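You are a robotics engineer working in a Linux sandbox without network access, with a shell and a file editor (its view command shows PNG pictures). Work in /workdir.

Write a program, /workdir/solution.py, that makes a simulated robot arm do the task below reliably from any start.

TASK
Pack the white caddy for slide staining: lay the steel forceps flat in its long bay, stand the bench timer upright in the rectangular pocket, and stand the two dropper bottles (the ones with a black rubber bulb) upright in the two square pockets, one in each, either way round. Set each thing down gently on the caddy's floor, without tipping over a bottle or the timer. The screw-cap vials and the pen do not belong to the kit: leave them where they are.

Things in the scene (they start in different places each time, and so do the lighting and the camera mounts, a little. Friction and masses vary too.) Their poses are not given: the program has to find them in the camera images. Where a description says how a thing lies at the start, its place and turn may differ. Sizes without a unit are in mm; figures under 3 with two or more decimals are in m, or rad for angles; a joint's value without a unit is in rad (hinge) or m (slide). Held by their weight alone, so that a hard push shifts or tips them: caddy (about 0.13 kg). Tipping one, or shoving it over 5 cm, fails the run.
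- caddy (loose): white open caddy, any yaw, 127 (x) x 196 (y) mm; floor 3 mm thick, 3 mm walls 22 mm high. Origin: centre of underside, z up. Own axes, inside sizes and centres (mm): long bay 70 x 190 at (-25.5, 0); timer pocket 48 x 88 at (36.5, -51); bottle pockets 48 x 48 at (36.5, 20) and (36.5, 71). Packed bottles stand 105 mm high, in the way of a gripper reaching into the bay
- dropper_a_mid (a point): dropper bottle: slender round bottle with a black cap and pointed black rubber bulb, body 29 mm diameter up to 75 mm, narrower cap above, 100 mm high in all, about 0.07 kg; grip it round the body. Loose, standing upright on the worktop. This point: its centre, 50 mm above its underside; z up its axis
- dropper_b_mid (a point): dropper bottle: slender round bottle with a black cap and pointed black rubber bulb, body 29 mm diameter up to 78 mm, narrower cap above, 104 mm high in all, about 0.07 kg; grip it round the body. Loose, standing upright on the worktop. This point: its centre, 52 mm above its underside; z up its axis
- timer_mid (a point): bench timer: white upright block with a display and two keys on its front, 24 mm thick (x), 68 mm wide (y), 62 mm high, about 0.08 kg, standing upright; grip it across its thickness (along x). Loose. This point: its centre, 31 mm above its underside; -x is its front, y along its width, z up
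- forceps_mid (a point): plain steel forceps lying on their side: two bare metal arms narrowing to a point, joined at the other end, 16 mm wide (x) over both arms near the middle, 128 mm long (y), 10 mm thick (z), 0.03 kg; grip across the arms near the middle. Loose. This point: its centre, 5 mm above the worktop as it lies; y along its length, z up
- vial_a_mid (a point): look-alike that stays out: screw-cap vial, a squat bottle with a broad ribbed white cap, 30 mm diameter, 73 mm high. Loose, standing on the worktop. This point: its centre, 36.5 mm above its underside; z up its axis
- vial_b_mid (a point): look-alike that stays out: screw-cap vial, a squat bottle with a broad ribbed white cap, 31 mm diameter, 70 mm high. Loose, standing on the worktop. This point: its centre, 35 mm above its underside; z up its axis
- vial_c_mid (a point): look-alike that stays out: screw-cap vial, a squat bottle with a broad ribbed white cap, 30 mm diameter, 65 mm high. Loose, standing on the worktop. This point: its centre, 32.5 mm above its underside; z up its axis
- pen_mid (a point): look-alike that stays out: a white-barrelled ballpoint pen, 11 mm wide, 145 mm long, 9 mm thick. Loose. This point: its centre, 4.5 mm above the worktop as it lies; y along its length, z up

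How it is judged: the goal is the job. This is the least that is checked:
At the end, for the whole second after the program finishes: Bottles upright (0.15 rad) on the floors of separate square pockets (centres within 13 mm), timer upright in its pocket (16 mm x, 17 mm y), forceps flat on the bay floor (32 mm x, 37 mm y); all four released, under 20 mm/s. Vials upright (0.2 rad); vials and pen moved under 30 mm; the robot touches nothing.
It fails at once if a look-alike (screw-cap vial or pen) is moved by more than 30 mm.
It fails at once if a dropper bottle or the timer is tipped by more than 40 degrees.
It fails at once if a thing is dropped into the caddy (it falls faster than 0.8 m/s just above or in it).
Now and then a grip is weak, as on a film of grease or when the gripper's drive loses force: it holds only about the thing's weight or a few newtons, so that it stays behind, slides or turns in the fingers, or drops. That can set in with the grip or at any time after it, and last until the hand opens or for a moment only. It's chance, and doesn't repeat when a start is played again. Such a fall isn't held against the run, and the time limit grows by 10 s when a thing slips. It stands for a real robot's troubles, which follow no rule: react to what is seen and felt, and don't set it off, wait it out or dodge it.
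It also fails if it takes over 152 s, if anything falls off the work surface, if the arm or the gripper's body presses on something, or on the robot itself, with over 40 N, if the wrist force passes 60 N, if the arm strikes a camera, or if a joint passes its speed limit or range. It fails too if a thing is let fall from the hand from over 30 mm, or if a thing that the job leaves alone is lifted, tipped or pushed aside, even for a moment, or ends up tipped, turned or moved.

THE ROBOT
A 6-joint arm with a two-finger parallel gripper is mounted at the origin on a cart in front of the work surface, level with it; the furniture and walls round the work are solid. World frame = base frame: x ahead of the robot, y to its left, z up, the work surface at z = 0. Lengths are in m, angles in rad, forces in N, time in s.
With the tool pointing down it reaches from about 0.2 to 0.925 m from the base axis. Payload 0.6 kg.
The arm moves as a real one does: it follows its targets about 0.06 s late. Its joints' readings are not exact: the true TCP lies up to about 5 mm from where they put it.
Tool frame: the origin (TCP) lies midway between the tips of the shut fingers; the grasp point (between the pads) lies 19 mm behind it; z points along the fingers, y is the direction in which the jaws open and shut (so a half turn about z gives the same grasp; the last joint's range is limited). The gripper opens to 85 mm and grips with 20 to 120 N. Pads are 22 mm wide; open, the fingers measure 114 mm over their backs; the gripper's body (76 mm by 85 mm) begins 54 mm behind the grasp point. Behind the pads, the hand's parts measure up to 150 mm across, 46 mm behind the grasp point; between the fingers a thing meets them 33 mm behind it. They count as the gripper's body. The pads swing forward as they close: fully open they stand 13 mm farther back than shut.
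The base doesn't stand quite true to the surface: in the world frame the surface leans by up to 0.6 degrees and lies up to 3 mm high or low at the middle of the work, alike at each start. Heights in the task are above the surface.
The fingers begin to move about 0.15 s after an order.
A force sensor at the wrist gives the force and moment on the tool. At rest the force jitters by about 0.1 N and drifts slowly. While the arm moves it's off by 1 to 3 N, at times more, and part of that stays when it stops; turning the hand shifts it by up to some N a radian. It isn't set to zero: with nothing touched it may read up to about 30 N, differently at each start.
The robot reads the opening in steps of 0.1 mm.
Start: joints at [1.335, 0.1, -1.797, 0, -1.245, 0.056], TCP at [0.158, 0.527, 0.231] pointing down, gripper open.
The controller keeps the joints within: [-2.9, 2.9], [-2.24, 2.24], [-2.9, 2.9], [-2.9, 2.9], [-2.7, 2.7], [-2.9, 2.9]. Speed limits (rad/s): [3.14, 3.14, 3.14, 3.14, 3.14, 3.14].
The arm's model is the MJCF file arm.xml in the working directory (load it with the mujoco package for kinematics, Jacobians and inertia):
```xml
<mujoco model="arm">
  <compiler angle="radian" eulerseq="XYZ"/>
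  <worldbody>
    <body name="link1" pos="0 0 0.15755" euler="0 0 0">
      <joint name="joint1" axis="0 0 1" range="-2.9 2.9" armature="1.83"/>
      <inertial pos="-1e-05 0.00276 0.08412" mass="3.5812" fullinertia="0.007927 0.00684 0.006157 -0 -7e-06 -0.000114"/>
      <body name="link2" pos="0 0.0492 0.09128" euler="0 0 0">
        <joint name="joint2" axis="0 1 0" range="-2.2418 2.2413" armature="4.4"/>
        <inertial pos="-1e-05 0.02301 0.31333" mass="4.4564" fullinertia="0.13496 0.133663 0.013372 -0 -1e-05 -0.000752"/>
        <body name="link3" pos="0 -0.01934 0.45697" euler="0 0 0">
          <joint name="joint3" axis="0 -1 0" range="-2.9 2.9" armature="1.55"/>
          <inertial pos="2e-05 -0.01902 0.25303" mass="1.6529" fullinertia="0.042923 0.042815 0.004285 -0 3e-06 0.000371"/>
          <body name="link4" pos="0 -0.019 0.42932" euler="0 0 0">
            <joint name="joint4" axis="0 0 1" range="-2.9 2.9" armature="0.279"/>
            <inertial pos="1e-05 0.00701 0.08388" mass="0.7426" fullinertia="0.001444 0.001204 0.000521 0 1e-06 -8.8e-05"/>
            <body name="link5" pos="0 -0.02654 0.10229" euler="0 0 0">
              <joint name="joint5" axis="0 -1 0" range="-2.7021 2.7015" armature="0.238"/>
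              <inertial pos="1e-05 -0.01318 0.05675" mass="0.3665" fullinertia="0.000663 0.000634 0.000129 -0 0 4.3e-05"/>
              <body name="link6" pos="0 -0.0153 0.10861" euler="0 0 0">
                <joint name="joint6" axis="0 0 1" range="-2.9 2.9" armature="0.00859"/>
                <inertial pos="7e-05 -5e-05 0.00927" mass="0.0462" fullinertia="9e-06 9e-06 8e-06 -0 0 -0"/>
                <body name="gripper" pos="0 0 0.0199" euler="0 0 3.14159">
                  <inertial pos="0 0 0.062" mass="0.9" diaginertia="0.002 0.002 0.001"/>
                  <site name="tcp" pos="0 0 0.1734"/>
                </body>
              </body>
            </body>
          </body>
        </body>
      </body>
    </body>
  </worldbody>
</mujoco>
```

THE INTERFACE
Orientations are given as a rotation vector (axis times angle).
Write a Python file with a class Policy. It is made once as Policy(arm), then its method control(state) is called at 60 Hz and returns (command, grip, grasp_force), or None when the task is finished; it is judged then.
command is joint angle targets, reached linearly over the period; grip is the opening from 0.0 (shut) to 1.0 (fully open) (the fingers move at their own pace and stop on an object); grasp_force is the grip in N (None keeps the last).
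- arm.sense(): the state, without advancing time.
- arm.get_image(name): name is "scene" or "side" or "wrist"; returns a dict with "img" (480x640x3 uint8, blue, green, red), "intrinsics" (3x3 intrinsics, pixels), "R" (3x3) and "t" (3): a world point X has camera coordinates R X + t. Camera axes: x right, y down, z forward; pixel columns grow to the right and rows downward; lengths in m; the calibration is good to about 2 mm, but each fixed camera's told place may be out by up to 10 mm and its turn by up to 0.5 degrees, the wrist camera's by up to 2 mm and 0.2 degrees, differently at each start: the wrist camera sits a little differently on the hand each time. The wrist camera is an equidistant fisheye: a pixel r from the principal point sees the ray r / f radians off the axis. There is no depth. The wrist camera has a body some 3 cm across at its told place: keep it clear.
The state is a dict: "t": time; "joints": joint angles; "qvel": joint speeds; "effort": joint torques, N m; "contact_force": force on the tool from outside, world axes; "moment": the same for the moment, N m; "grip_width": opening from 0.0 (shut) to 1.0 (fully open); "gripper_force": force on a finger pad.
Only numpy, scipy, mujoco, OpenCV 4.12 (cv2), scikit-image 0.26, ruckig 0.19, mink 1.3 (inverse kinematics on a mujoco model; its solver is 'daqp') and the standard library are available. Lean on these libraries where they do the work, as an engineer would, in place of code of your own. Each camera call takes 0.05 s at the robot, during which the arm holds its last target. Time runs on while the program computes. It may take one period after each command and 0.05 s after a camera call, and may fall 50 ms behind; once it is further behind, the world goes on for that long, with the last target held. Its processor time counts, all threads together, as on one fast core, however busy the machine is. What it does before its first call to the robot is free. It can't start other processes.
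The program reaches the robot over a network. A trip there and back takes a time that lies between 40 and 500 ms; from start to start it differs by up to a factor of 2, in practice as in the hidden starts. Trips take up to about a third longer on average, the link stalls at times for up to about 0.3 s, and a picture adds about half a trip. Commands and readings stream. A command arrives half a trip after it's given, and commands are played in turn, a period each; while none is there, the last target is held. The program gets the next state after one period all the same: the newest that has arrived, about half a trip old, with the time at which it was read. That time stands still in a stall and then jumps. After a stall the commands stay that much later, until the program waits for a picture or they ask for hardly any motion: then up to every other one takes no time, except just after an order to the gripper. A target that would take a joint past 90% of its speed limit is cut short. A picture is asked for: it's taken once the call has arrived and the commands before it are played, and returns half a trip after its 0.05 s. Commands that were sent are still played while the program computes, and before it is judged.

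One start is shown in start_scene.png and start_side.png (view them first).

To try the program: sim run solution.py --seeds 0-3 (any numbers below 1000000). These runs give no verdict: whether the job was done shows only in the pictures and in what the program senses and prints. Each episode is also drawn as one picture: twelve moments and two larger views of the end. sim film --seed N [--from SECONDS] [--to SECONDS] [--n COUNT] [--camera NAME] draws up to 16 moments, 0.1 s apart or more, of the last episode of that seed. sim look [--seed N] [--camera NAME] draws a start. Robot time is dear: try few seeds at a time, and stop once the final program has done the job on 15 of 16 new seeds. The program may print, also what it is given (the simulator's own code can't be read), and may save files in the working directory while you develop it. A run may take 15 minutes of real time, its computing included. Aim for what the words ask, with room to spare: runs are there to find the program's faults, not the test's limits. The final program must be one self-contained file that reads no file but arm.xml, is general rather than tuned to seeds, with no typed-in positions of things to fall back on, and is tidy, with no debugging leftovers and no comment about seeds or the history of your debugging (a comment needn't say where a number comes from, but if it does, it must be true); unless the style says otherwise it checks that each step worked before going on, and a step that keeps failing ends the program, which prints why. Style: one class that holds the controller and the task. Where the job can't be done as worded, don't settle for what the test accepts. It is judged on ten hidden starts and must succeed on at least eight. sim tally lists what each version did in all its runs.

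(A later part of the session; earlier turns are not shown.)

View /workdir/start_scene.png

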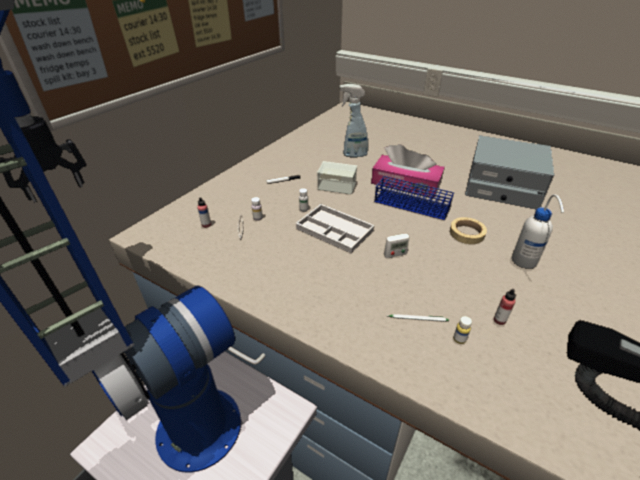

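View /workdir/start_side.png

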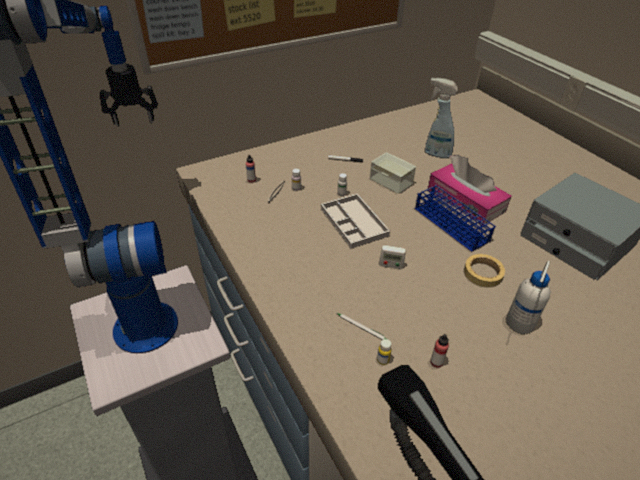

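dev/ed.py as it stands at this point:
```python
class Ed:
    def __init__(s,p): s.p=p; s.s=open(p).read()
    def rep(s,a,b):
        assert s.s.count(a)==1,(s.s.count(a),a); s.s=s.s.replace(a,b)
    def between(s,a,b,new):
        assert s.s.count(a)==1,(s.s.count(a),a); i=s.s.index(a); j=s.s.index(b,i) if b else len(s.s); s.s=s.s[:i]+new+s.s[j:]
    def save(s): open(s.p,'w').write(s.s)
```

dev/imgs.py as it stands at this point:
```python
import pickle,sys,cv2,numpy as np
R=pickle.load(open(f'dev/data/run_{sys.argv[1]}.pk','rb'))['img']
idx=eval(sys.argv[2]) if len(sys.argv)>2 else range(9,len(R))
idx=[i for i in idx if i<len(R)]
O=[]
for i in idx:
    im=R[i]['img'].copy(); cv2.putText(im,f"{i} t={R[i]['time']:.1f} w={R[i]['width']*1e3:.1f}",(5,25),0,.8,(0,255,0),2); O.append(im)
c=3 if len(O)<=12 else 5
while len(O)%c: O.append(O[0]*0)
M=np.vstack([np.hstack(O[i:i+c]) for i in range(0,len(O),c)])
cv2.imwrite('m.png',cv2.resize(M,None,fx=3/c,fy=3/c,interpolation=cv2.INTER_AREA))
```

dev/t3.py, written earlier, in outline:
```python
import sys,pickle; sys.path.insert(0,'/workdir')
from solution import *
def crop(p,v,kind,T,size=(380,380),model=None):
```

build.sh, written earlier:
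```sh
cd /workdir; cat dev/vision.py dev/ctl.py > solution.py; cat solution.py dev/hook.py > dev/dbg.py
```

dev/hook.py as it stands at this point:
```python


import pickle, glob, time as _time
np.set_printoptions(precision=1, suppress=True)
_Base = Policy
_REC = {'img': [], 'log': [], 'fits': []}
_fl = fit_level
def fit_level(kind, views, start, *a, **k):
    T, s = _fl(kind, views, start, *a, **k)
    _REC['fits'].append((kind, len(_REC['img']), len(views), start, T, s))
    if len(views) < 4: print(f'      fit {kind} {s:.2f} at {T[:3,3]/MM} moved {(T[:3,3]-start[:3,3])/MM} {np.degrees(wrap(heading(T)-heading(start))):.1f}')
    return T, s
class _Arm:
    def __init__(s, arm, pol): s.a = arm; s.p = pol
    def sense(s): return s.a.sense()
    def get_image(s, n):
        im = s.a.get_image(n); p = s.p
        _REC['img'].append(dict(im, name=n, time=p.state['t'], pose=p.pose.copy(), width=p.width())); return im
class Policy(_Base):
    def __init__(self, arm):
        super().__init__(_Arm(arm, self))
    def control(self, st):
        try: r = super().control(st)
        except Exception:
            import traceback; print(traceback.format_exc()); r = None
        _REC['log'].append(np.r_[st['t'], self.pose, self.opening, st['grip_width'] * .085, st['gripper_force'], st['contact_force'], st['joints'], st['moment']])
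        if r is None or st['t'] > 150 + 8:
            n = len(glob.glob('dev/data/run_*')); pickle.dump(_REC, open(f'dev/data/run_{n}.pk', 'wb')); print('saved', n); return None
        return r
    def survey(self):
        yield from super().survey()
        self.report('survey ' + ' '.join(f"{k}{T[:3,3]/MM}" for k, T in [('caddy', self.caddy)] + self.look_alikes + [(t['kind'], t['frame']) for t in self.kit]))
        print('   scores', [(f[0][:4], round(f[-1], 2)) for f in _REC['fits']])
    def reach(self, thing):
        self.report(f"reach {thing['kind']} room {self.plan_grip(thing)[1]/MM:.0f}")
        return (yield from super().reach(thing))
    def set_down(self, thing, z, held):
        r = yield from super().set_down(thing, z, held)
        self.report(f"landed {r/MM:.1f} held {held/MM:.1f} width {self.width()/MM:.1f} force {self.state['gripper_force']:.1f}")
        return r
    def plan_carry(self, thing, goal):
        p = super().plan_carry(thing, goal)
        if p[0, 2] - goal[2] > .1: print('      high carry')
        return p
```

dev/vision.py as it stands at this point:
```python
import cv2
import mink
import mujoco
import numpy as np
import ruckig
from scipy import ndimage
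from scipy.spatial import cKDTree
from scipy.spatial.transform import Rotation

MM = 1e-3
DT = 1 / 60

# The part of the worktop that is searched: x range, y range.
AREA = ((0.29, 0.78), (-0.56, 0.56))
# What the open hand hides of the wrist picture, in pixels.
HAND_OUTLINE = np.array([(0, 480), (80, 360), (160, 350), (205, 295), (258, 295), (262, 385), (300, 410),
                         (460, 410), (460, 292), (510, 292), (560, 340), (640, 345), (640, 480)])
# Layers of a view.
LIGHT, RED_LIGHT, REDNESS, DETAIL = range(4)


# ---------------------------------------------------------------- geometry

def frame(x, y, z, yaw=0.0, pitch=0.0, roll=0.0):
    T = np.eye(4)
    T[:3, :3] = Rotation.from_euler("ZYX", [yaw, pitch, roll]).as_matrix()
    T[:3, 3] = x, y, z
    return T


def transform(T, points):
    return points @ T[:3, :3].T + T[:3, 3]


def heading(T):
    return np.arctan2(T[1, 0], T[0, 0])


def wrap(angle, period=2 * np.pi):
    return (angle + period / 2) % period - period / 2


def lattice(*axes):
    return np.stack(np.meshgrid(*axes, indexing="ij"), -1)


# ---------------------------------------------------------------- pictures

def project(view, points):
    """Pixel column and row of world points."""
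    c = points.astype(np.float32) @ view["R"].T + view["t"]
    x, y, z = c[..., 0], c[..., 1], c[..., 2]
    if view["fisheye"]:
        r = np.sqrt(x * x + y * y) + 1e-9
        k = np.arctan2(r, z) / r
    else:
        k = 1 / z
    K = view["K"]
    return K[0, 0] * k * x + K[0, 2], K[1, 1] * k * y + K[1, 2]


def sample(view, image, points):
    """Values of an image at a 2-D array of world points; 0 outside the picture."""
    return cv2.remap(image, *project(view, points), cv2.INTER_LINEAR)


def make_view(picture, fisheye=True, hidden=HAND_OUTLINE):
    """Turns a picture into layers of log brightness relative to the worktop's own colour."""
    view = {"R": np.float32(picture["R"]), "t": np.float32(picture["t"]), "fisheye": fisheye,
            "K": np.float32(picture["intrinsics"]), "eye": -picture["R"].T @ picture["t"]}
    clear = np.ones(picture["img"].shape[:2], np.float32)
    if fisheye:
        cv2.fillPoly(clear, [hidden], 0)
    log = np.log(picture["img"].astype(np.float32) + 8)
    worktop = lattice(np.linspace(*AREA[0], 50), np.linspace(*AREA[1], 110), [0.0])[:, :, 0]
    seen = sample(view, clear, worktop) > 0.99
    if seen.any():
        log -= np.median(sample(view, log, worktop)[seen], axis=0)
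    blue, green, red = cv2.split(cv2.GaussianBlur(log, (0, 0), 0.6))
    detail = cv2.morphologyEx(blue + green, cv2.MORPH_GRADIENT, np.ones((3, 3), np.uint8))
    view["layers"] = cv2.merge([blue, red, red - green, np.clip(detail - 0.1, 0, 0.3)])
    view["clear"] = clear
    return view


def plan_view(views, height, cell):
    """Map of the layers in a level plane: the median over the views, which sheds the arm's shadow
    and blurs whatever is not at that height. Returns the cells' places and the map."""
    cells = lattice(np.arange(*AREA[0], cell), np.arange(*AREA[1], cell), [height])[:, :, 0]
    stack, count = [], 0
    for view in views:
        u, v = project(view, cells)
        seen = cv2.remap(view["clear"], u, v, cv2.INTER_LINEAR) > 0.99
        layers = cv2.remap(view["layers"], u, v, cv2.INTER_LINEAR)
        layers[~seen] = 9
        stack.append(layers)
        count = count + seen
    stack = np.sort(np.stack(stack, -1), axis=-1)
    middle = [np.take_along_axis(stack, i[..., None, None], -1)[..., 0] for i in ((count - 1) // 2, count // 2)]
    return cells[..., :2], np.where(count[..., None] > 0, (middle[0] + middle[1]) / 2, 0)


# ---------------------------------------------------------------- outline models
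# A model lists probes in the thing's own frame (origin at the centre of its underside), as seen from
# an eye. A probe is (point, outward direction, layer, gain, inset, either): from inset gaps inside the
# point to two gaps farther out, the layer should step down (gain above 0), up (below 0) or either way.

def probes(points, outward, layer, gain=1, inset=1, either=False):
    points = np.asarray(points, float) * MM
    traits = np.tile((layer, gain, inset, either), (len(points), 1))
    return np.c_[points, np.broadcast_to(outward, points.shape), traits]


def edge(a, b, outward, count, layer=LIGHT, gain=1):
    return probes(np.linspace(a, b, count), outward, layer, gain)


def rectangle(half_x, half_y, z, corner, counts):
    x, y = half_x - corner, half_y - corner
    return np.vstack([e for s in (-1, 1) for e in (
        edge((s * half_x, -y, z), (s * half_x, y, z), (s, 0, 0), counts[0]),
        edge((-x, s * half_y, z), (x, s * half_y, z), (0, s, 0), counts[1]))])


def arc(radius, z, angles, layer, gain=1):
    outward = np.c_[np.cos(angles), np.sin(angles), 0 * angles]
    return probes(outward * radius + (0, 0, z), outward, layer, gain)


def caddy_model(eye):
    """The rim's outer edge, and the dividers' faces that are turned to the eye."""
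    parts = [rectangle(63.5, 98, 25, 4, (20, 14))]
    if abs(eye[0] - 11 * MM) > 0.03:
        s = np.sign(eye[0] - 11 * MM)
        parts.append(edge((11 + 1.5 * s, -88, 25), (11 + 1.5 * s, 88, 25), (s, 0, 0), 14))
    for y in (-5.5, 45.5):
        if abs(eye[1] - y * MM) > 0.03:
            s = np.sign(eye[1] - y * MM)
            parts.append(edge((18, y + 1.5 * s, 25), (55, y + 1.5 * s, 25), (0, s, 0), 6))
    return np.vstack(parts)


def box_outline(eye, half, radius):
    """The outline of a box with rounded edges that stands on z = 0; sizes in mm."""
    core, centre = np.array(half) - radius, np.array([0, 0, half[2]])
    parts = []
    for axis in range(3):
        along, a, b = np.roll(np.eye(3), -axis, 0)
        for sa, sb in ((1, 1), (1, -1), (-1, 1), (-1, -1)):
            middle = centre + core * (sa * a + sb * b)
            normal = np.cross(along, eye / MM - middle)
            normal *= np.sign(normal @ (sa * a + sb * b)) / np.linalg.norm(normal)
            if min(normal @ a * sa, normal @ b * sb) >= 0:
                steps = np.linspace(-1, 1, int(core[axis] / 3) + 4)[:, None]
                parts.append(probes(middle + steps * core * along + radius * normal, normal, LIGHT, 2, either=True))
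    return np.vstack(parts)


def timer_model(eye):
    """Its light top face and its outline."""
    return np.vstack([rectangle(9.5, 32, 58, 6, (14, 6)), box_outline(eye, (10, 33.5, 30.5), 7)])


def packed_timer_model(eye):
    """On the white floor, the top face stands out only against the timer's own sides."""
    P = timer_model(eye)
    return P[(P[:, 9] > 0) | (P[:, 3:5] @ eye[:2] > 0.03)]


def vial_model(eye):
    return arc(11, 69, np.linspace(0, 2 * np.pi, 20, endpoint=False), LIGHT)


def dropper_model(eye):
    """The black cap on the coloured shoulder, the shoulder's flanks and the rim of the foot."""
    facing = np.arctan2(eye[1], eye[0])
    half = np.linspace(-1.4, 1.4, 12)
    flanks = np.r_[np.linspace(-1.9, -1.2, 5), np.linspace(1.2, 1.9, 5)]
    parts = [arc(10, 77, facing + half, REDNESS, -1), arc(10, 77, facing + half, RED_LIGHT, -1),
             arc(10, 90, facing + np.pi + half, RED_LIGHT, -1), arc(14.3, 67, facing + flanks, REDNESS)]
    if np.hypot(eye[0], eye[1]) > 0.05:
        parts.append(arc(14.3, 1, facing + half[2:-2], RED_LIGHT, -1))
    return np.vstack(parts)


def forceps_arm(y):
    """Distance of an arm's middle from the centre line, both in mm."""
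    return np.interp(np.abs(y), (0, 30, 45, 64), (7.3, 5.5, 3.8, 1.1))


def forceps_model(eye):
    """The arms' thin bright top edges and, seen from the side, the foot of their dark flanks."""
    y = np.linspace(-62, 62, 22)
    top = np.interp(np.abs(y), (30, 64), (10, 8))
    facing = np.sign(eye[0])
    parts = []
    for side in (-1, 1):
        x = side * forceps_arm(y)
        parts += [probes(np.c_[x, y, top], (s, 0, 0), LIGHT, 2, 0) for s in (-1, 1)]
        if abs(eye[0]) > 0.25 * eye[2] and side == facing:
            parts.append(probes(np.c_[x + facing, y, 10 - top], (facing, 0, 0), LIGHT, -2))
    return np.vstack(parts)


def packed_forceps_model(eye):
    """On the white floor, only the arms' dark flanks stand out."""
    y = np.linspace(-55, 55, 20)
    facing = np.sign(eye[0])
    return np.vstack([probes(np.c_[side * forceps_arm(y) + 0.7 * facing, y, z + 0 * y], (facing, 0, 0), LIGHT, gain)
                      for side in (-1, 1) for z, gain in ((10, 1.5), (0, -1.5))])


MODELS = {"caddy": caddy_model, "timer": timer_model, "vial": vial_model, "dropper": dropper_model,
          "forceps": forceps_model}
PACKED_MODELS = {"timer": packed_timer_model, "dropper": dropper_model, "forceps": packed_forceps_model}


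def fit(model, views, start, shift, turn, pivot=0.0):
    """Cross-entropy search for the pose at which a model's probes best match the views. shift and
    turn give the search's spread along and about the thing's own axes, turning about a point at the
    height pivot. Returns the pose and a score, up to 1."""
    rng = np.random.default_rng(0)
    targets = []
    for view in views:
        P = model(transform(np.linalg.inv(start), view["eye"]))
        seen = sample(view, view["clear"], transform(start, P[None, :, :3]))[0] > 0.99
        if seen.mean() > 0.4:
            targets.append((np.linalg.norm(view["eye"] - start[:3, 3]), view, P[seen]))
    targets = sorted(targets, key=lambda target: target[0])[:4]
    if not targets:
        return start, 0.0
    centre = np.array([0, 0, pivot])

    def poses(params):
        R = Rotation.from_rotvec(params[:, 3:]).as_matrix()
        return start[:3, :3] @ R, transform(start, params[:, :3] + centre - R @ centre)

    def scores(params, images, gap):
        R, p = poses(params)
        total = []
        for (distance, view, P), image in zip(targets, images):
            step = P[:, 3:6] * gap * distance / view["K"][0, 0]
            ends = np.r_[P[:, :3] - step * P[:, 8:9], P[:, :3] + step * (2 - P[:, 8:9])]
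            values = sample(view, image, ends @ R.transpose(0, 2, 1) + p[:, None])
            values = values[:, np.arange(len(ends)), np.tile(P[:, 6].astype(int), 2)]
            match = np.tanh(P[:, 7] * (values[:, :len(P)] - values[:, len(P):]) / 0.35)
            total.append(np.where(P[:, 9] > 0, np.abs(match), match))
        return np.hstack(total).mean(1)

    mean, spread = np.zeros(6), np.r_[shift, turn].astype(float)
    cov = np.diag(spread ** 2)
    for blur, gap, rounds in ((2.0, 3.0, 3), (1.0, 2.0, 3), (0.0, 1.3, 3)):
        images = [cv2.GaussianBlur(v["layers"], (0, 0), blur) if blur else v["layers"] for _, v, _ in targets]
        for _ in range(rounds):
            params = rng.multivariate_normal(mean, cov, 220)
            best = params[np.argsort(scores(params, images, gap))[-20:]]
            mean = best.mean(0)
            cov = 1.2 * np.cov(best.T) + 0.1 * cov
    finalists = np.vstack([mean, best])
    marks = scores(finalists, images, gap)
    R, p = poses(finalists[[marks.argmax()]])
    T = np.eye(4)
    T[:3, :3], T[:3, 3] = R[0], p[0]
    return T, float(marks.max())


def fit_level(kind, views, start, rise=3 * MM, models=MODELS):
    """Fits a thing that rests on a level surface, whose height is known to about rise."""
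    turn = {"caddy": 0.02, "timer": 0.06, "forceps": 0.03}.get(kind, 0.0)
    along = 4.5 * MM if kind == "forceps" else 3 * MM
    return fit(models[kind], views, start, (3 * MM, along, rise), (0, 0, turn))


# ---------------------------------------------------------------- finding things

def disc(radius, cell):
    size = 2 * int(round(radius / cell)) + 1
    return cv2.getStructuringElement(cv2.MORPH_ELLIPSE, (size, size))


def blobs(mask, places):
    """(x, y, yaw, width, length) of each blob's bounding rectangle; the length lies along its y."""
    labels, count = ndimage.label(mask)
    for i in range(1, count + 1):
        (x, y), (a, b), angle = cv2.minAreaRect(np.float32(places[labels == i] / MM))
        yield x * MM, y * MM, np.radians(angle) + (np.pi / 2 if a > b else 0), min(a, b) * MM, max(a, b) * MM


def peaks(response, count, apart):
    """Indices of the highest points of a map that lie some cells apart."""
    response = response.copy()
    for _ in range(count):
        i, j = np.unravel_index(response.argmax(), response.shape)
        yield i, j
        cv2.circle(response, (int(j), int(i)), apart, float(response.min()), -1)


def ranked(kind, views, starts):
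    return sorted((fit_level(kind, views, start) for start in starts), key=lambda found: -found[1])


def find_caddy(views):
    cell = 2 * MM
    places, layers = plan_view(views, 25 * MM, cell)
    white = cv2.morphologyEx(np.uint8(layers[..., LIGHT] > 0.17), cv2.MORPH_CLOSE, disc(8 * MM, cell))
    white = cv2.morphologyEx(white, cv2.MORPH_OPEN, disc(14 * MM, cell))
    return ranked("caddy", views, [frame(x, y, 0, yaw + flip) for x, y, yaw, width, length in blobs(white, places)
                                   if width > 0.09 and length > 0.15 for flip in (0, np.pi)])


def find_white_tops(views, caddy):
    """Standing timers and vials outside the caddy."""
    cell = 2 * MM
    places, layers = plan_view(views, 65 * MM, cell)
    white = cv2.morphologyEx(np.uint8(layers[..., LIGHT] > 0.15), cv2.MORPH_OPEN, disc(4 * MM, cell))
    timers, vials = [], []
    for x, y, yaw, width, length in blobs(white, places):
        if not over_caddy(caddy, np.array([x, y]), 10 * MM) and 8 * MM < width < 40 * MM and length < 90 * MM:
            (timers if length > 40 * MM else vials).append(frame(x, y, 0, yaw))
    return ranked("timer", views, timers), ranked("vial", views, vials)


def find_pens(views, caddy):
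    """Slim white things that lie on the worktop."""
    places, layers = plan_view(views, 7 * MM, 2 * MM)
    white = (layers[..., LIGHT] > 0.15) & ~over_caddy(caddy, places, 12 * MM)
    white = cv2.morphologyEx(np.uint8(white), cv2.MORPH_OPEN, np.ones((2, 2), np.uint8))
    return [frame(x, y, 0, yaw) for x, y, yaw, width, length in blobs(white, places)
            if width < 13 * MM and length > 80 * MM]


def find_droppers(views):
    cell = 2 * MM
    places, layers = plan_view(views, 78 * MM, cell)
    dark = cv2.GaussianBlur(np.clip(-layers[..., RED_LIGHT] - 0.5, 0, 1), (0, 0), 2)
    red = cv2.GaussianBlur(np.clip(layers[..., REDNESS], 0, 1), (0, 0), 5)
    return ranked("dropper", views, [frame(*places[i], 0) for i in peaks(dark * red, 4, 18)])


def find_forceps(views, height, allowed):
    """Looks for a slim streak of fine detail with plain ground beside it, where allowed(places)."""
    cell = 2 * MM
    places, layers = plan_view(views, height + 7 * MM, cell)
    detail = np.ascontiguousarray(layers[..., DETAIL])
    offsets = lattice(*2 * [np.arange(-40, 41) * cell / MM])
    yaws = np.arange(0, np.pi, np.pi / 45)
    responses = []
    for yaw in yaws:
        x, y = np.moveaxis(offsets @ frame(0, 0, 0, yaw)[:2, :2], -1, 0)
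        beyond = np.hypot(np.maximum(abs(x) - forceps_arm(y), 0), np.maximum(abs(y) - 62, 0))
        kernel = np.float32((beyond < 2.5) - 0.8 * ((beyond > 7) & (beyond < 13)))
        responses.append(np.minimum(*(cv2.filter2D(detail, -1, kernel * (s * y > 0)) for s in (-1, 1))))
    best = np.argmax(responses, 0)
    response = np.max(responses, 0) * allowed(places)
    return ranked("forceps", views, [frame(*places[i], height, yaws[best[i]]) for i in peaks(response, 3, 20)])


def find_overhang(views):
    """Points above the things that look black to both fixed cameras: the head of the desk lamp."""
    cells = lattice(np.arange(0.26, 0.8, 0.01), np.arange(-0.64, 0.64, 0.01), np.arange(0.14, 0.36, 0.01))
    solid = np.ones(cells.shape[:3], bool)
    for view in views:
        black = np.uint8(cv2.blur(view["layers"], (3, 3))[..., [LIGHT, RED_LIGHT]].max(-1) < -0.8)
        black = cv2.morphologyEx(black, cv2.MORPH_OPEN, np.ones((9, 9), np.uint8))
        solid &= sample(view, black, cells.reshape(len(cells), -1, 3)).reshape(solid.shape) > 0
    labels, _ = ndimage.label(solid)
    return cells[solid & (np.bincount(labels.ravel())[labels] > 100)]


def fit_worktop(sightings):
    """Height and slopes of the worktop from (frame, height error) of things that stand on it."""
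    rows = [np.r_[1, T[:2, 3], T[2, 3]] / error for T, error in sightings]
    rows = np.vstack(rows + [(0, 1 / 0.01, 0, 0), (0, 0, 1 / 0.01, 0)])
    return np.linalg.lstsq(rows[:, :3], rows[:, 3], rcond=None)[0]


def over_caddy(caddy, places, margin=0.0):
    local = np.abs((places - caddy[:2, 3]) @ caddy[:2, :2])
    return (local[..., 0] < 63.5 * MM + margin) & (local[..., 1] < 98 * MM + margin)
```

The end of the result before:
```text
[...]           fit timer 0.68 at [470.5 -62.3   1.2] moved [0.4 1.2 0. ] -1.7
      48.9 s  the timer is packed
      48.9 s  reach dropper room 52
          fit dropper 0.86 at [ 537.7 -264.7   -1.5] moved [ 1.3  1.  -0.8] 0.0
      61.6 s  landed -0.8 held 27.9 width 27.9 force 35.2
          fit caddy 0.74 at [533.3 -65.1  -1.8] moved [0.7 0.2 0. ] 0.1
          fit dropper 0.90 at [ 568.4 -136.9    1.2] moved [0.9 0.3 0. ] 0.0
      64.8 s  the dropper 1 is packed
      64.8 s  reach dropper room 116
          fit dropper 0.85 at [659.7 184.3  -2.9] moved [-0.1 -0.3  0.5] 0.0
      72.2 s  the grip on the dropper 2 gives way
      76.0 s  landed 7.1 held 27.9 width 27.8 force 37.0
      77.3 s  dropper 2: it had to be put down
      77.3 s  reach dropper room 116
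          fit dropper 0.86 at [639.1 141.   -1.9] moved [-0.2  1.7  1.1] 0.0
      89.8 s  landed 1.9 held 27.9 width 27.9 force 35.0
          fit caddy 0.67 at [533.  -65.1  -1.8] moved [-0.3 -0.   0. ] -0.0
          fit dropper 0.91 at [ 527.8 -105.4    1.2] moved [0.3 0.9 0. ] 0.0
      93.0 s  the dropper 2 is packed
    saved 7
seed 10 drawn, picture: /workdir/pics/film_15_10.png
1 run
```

```bash
cd /workdir/dev; python - <<'E'
from ed import Ed
e=Ed('vision.py')
e.between('def fit_level','# ------------------------------------','''def fit_level(kind, views, start, rise=3 * MM, models=MODELS, scale=1.0):
    """Fits a thing that rests on a level surface, whose height is known to about rise."""
    turn = {"caddy": 0.02, "timer": 0.06, "forceps": 0.03}.get(kind, 0.0)
    shift = np.array([3 * MM, 4.5 * MM if kind == "forceps" else 3 * MM, rise])
    return fit(models[kind], views, start, scale * shift, (0, 0, scale * turn))


def refit(kind, views, start, rise=3 * MM, models=MODELS):
    """Fits a thing that was measured before: it has moved far only if that matches clearly better."""
    near, far = (fit_level(kind, views, start, rise, models, scale) for scale in (0.4, 1.3))
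    return far if far[1] > near[1] + 0.06 else near


''')
e.save()
e=Ed('ctl.py')
e.s=e.s.replace('fit_level(','refit(')
e.save()
e=Ed('hook.py')
e.rep("    if len(views) < 4: print(f'      fit","    if 0: print(f'      fit")
e.rep('class _Arm:','''_rf = refit
def refit(kind, views, start, *a, **k):
    T, s = _rf(kind, views, start, *a, **k)
    print(f'      fit {kind} {s:.2f} at {T[:3,3]/MM} moved {(T[:3,3]-start[:3,3])/MM} {np.degrees(wrap(heading(T)-heading(start))):.1f}')
    return T, s
class _Arm:''')
e.save()
E
cat > drop.py <<'E'


_P2 = Policy
class Policy(_P2):
    done = None; until = -1
    def next_thing(self, waiting):
        return sorted(waiting, key=lambda t: ORDER.index(t['kind']))[0]
    def carry(self, thing):
        self.cur = thing; self.done = self.done or set()
        return (yield from super().carry(thing))
    def follow(self, path, speed, *a):
        if speed == 0.15 and len(path) > 30 and self.cur['name'] not in self.done:
            self.done.add(self.cur['name']); self.when = self.state['t'] + WHEN; self.until = self.when + 0.3; self.w = self.width()
            self.report('TEST DROP coming')
        return (yield from super().follow(path, speed, *a))
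    def control(self, st):
        r = super().control(st)
        if r is not None and self.until > 0 and self.when < st['t'] < self.until: r = (r[0], (self.w + .003) / .085, r[2])
        return r
E
cd ..; sh dev/build.sh; (cat dev/dbg.py dev/drop.py; echo "ORDER=['dropper','timer','forceps']; WHEN=0.7") > dev/dbg2.py; sim run dev/dbg2.py --seeds 8
```

```text
seed 8: ran (67.3 s, 2.49 s of it while the program computed)
  peaks (forces smoothed over 0.04 s; joint_speed as a share of its limit): {'wrist_N': 6.59, 'joint_speed': 0.47}
  printed:
       9.1 s  survey caddy[496.8 -69.2   2.5] vial[ 667.6 -240.8    4. ] vial[644.2 200.7  -7.4] vial[586.3 337.1  -3.2] pen[427.5 219.8   0. ] forceps[ 429.9 -271.8    4.8] timer[ 363.5 -361.4    4. ] dropper[ 534.6 -397.2    2.9] dropper[430.9 394.7  -1.3]
       scores [('cadd', 0.61), ('cadd', 0.4), ('time', 0.8), ('vial', 0.83), ('vial', 0.85), ('vial', 0.9), ('forc', 0.64), ('forc', 0.06), ('forc', 0.09), ('drop', 0.86), ('drop', 0.88), ('drop', 0.23), ('drop', 0.1)]
          fit caddy 0.78 at [497.2 -69.   -0.8] moved [ 0.4  0.3 -3.3] -0.4
      13.3 s  reach dropper room 96
          fit dropper 0.90 at [ 536.3 -395.1    1.4] moved [ 1.7  2.  -1.4] 0.0
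      19.4 s  TEST DROP coming
      20.4 s  the grip on the dropper 1 gives way
      21.0 s  landed 48.8 held 27.9 width 0.0 force 0.0
      22.2 s  dropper 1: it fell from the hand
      26.4 s  reach dropper room 44
          fit dropper 0.91 at [ 500.2 -307.4    0.3] moved [ 0.6  1.1 -1.6] 0.0
      39.8 s  landed -0.6 held 27.9 width 27.9 force 34.9
          fit caddy 0.72 at [505.9 -67.7  -0.8] moved [8.7 1.3 0. ] 0.1
          fit dropper 0.89 at [420.4 -49.5   2.2] moved [ 0.6 -0.2  0. ] 0.0
      43.2 s  the dropper 1 is packed
      43.2 s  reach dropper room 75
          fit dropper 0.92 at [430.4 393.9  -1.7] moved [-0.5 -0.8 -0.5] 0.0
      50.0 s  TEST DROP coming
      51.2 s  the grip on the dropper 2 gives way
      52.8 s  dropper 2: it fell from the hand
    Stopped at 65.7 s: the dropper 2 cannot be found in a position to be gripped
    saved 8
seed 8 drawn, picture: /workdir/pics/film_16_8.png
1 run
```

```bash
cd /workdir; python dev/imgs.py 8 "[13,14,15,16,17,18,21,22,23,24,26,27]"; sim film --seed 8 --from 50.6 --to 53 --n 16 --camera wrist; python - <<'E'
import sys; sys.path.insert(0,'dev')
from t3 import *
R=pickle.load(open('dev/data/run_8.pk','rb'))
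F=[f for f in R['fits'] if f[0]=='caddy'][-2:]; O=[]
for kind,k,nv,start,T,s in F:
    print(s,T[:3,3]/MM)
    O+=[crop(p,make_view(p),kind,T,(800,700)) for p in R['img'][k-nv:k]]
tile(O,2,'m2.png')
E
```

View /workdir/m.png

View /workdir/m2.png

```text
picture: /workdir/pics/part_0_8.png
0.6017979255296081 [496.2 -70.2  -0.8]
0.7199220533569928 [505.9 -67.7  -0.8]
```

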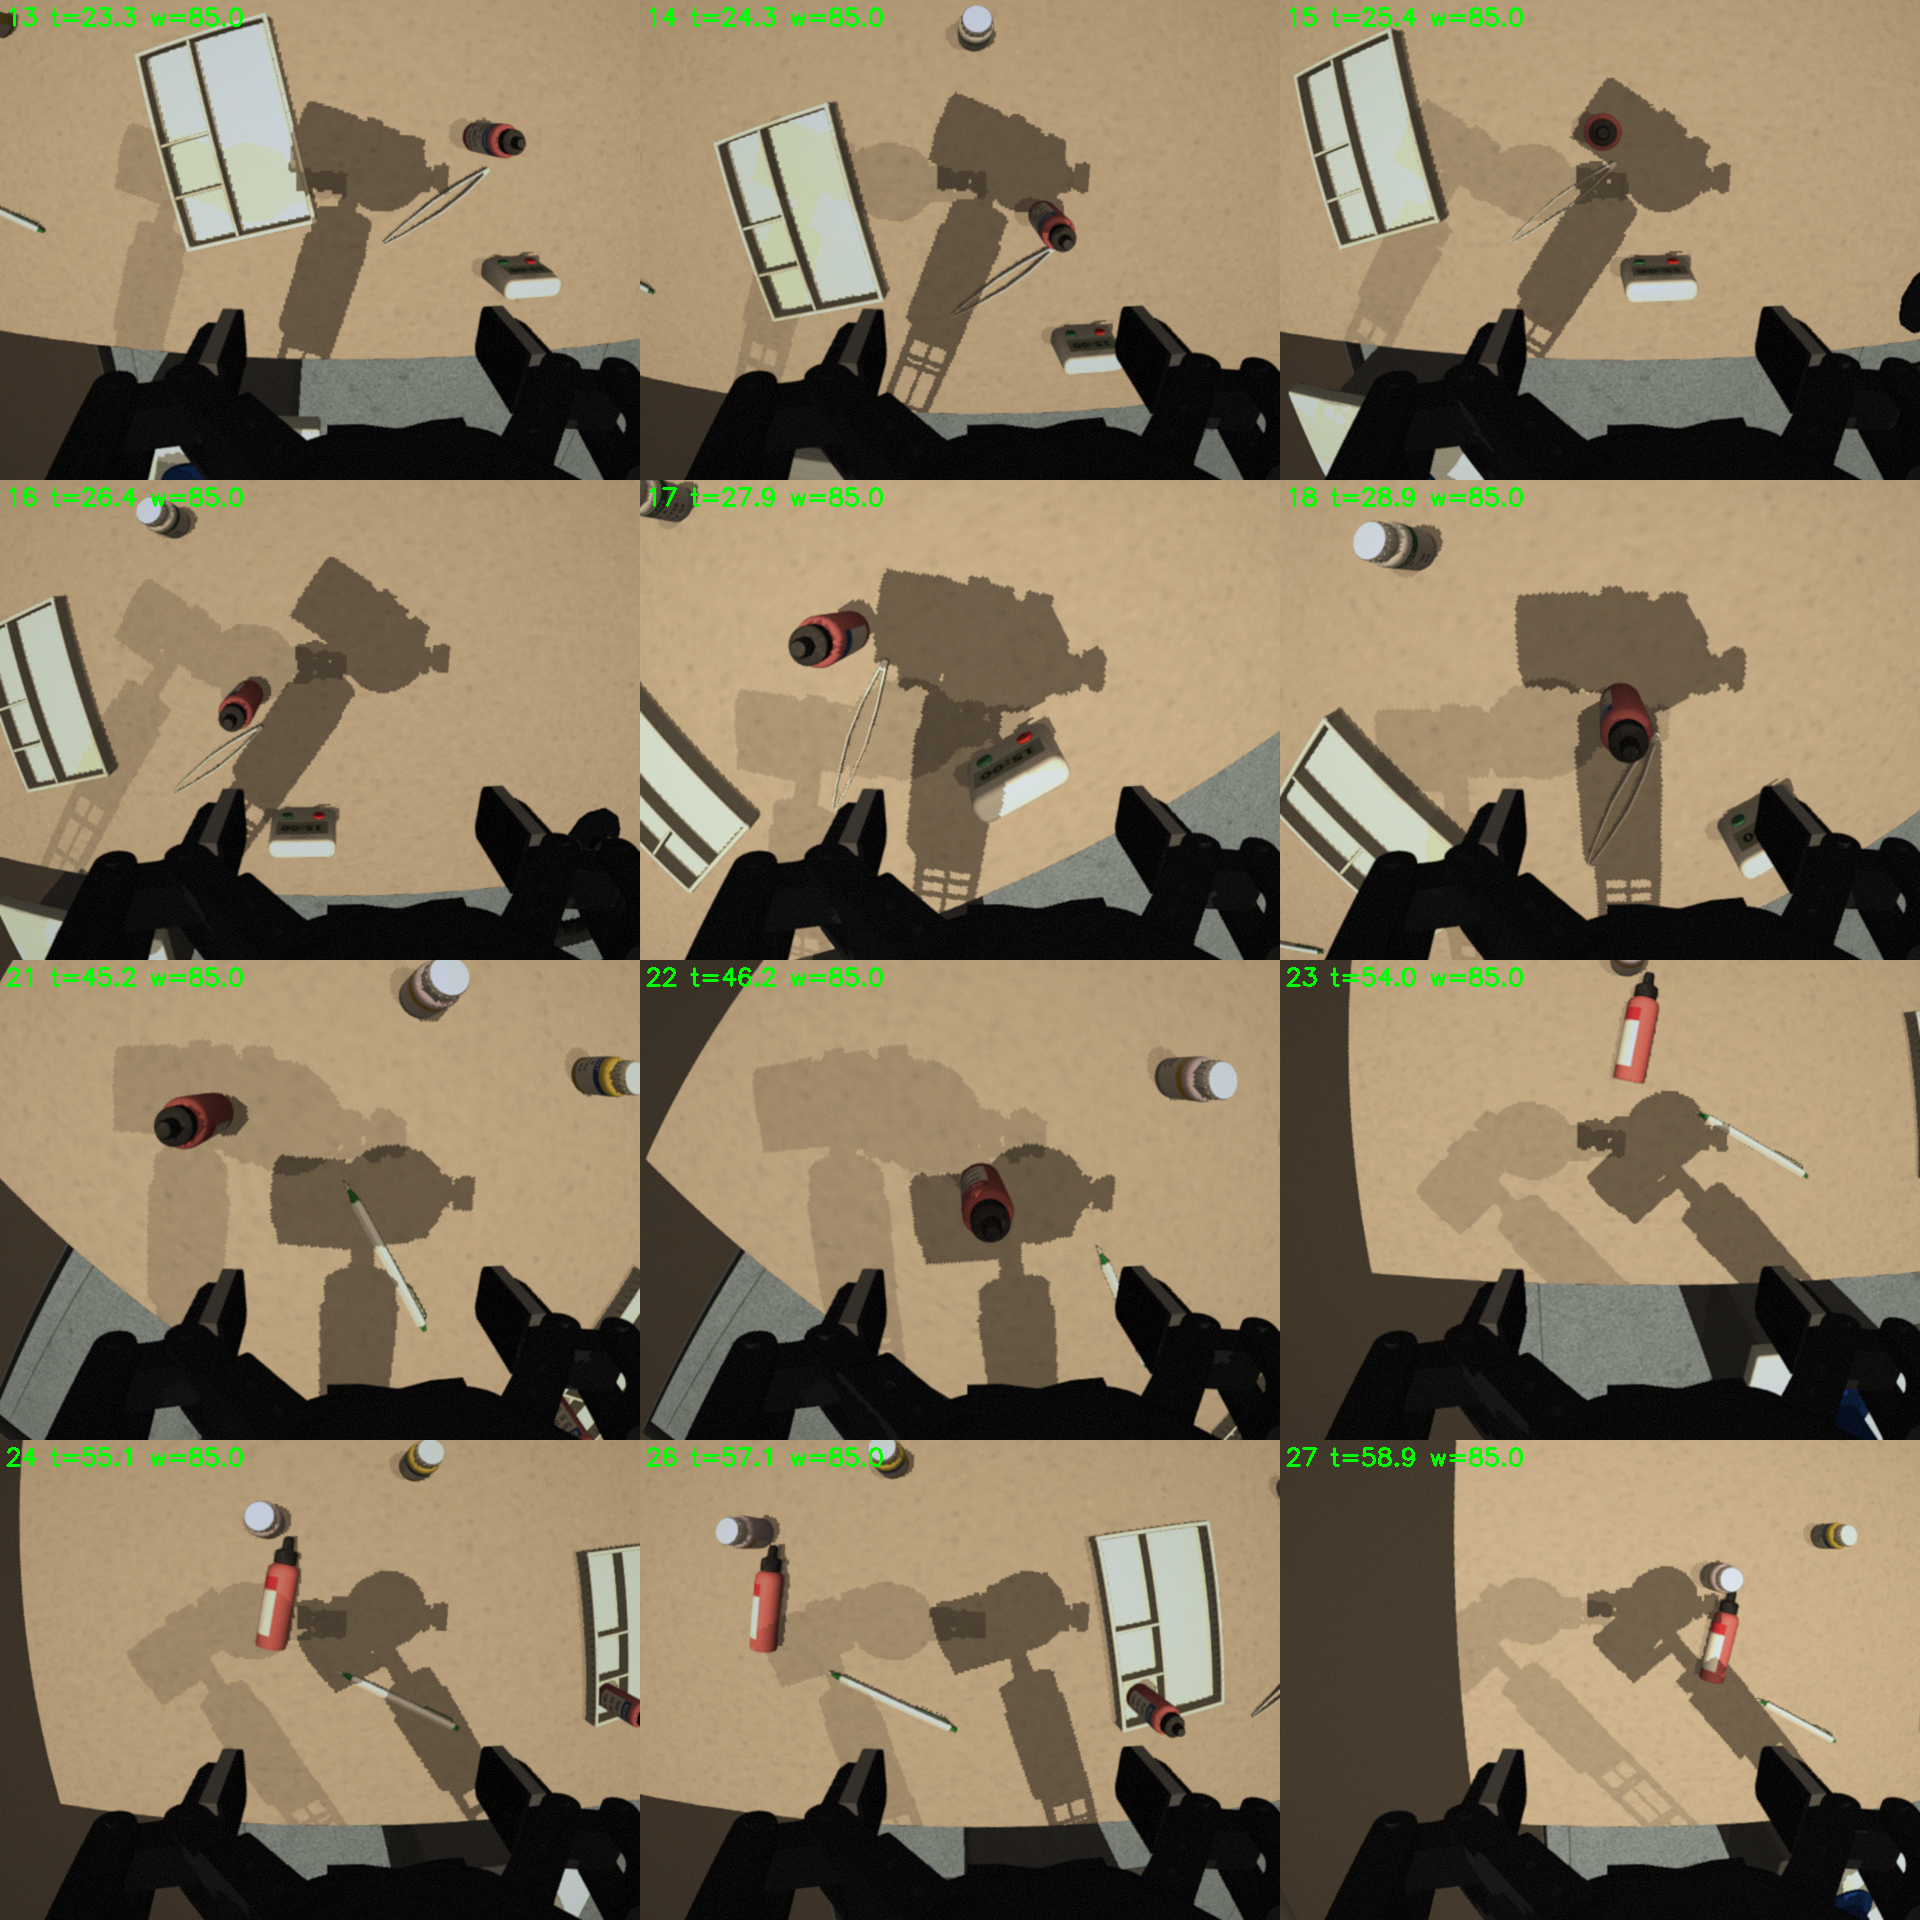

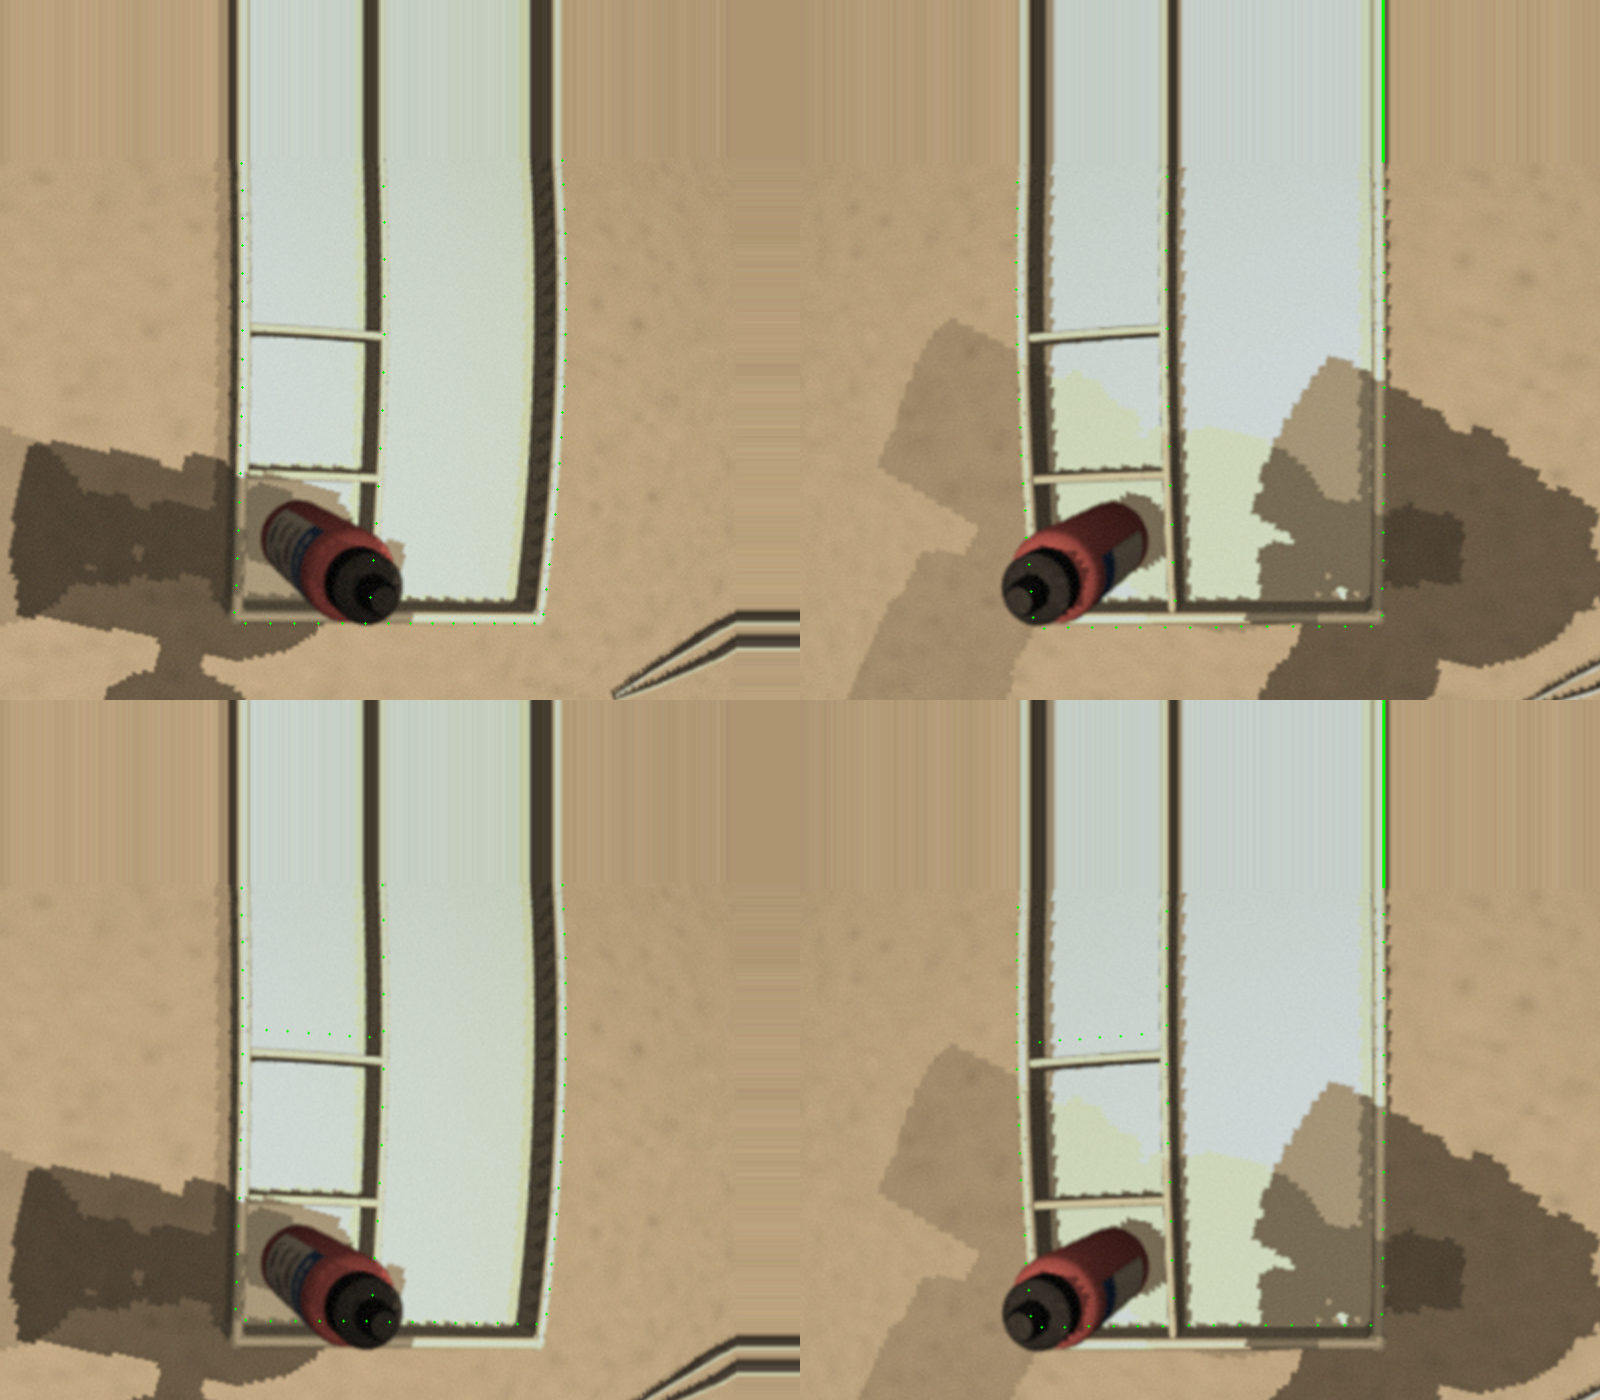

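View /workdir/pics/part_0_8.png

```bash
cd /workdir; python - <<'E'
import pickle,numpy as np
np.set_printoptions(precision=3,suppress=True,linewidth=150)
L=np.array(pickle.load(open('dev/data/run_8.pk','rb'))['log'])
for a,b in((20,21.1),(50.6,52.9)): print(L[(L[:,0]>a)&(L[:,0]<b)][::4][:,[0,1,2,3,4,7,8,9,10,11]])
E
```

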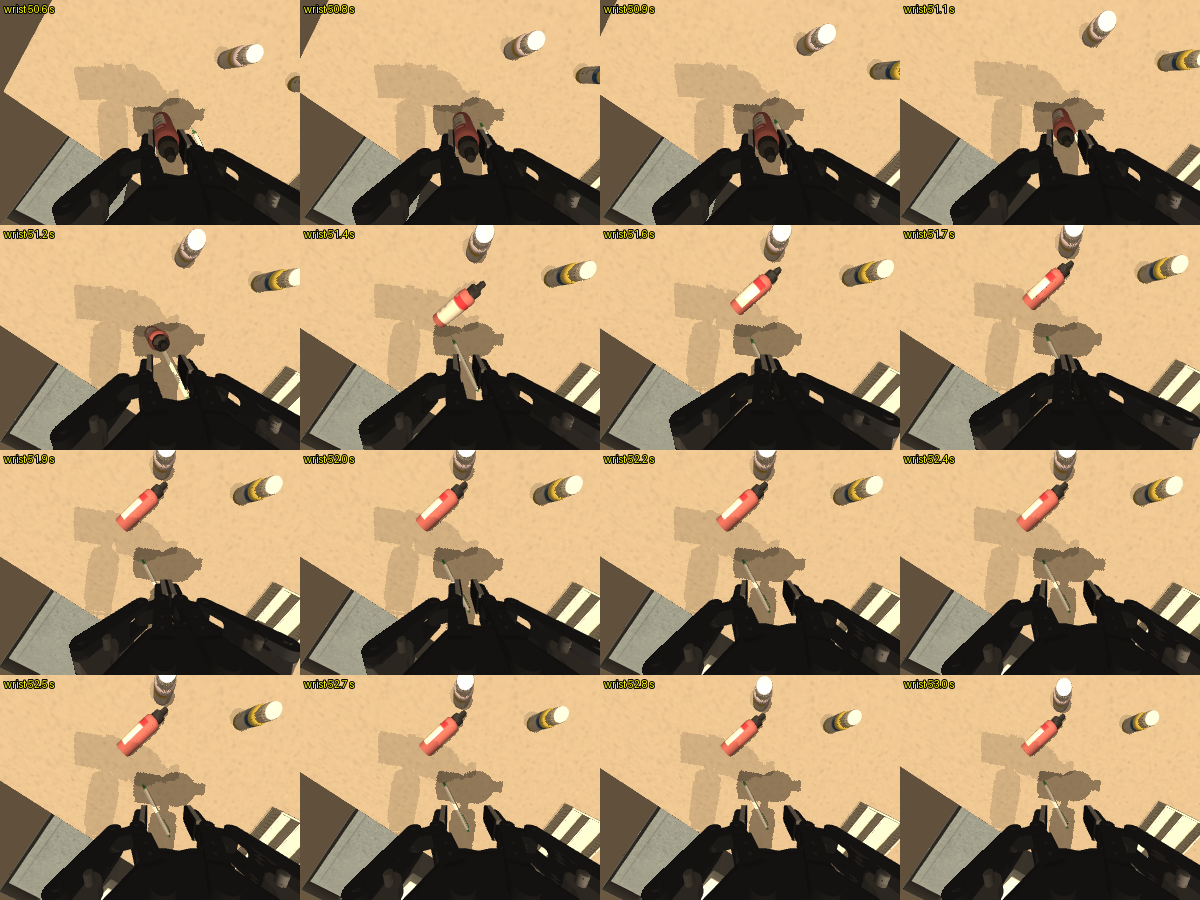

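```text
[[20.017  0.515 -0.331  0.109 -0.526  0.028 34.507  1.144  5.333  4.436]
 [20.067  0.512 -0.322  0.109 -0.502  0.028 34.508 -0.515  6.316  5.974]
 [20.142  0.508 -0.312  0.109 -0.477  0.028 34.513 -0.92   6.048  4.61 ]
 [20.208  0.505 -0.303  0.109 -0.453  0.028 34.514 -0.271  5.039  3.478]
 [20.275  0.502 -0.294  0.109 -0.428  0.028 34.514 -0.721  4.015  5.413]
 [20.35   0.499 -0.286  0.109 -0.405  0.031  0.     0.33   3.631  5.022]
 [20.417  0.499 -0.283  0.109 -0.399  0.031  0.    -1.763  5.381  5.668]
 [20.483  0.499 -0.283  0.109 -0.399  0.031  0.    -2.991  6.942  5.132]
 [20.525  0.499 -0.283  0.109 -0.399  0.031  0.    -2.045  6.353  4.144]
 [20.525  0.499 -0.283  0.109 -0.399  0.031  0.    -2.045  6.353  4.144]
 [20.525  0.499 -0.283  0.109 -0.399  0.031  0.    -2.045  6.353  4.144]
 [20.75   0.499 -0.283  0.109 -0.399  0.006  0.    -0.746  4.715  5.003]
 [20.817  0.499 -0.283  0.109 -0.399  0.     0.    -0.579  4.533  4.932]
 [20.875  0.499 -0.283  0.109 -0.399  0.     0.    -0.615  4.649  5.156]
 [20.942  0.499 -0.283  0.109 -0.399  0.     0.    -0.465  4.746  5.147]
 [21.008  0.499 -0.283  0.109 -0.399  0.     0.    -0.815  4.495  5.399]
 [21.075  0.499 -0.283  0.109 -0.399  0.     0.    -0.866  4.779  5.144]]
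[[50.625  0.44   0.33   0.109  0.697  0.028 34.518 -1.46   1.397  3.746]
 [50.692  0.442  0.32   0.109  0.696  0.028 34.518 -1.475  1.487  4.369]
 [50.767  0.444  0.31   0.109  0.695  0.028 34.518 -0.526  2.387  3.272]
 [50.833  0.446  0.3    0.109  0.693  0.028 34.518  0.499  3.178  5.701]
 [50.892  0.449  0.291  0.109  0.691  0.028 34.518 -0.266  1.744  4.254]
 [50.958  0.451  0.281  0.109  0.689  0.028 34.518 -0.505  1.37   3.002]
 [51.025  0.453  0.271  0.109  0.687  0.028 34.518 -1.469  1.408  4.59 ]
 [51.1    0.455  0.263  0.109  0.685  0.031  0.    -1.357  2.649  5.261]
 [51.158  0.455  0.262  0.109  0.684  0.031  0.22  -1.909  2.013  4.7  ]
 [51.225  0.455  0.262  0.109  0.684  0.031  0.    -0.227  3.665  4.272]
 [51.3    0.455  0.261  0.109  0.684  0.031  0.     0.126  0.     4.573]
 [51.358  0.456  0.257  0.109  0.683  0.025  0.    -0.837  0.559  4.818]
 [51.425  0.457  0.252  0.109  0.681  0.015  0.    -1.082  1.726  4.972]
 [51.5    0.459  0.245  0.109  0.678  0.004  0.    -0.938  1.759  5.079]
 [51.558  0.46   0.239  0.109  0.675  0.     0.    -1.391  2.219  5.17 ]
 [51.633  0.46   0.238  0.109  0.675  0.     0.    -1.668  2.742  4.155]
 [51.7    0.46   0.238  0.109  0.675  0.     0.    -0.648  3.834  4.706]
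 [51.767  0.46   0.238  0.109  0.675  0.     0.    -0.873  1.075  3.628]
 [51.833  0.46   0.238  0.109  0.675  0.     0.    -1.164  1.297  4.663]
 [51.9    0.46   0.238  0.109  0.675  0.     0.    -0.934  1.761  5.202]
 [51.967  0.46   0.238  0.109  0.675  0.007  0.    -1.225  1.712  5.255]
 [52.025  0.46   0.238  0.109  0.675  0.016  0.    -1.022  1.686  4.943]
 [52.1    0.46   0.238  0.109  0.675  0.027  0.    -1.041  1.882  5.187]
 [52.167  0.46   0.238  0.109  0.675  0.037  0.    -1.108  1.688  5.221]
 [52.233  0.46   0.238  0.109  0.675  0.044  0.    -0.969  1.771  5.221]
 [52.292  0.46   0.238  0.11   0.675  0.044  0.    -1.066  1.808  5.09 ]
 [52.358  0.46   0.238  0.114  0.675  0.044  0.    -0.908  1.568  5.252]
 [52.425  0.46   0.238  0.119  0.675  0.044  0.    -1.152  1.761  5.008]
 [52.5    0.46   0.238  0.127  0.675  0.044  0.    -0.382  2.141  4.663]
 [52.567  0.46   0.238  0.135  0.675  0.044  0.    -0.481  2.779  4.652]
 [52.633  0.46   0.238  0.141  0.675  0.044  0.    -1.891  1.779  4.784]
 [52.692  0.46   0.238  0.144  0.675  0.044  0.    -0.533  2.514  5.534]
 [52.758  0.46   0.238  0.145  0.675  0.044  0.    -1.222  3.     5.955]
 [52.825  0.46   0.238  0.145  0.675  0.044  0.    -1.246  2.078  6.794]
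 [52.892  0.46   0.239  0.146  0.67   0.044  0.    -1.186  1.809  5.266]]
```

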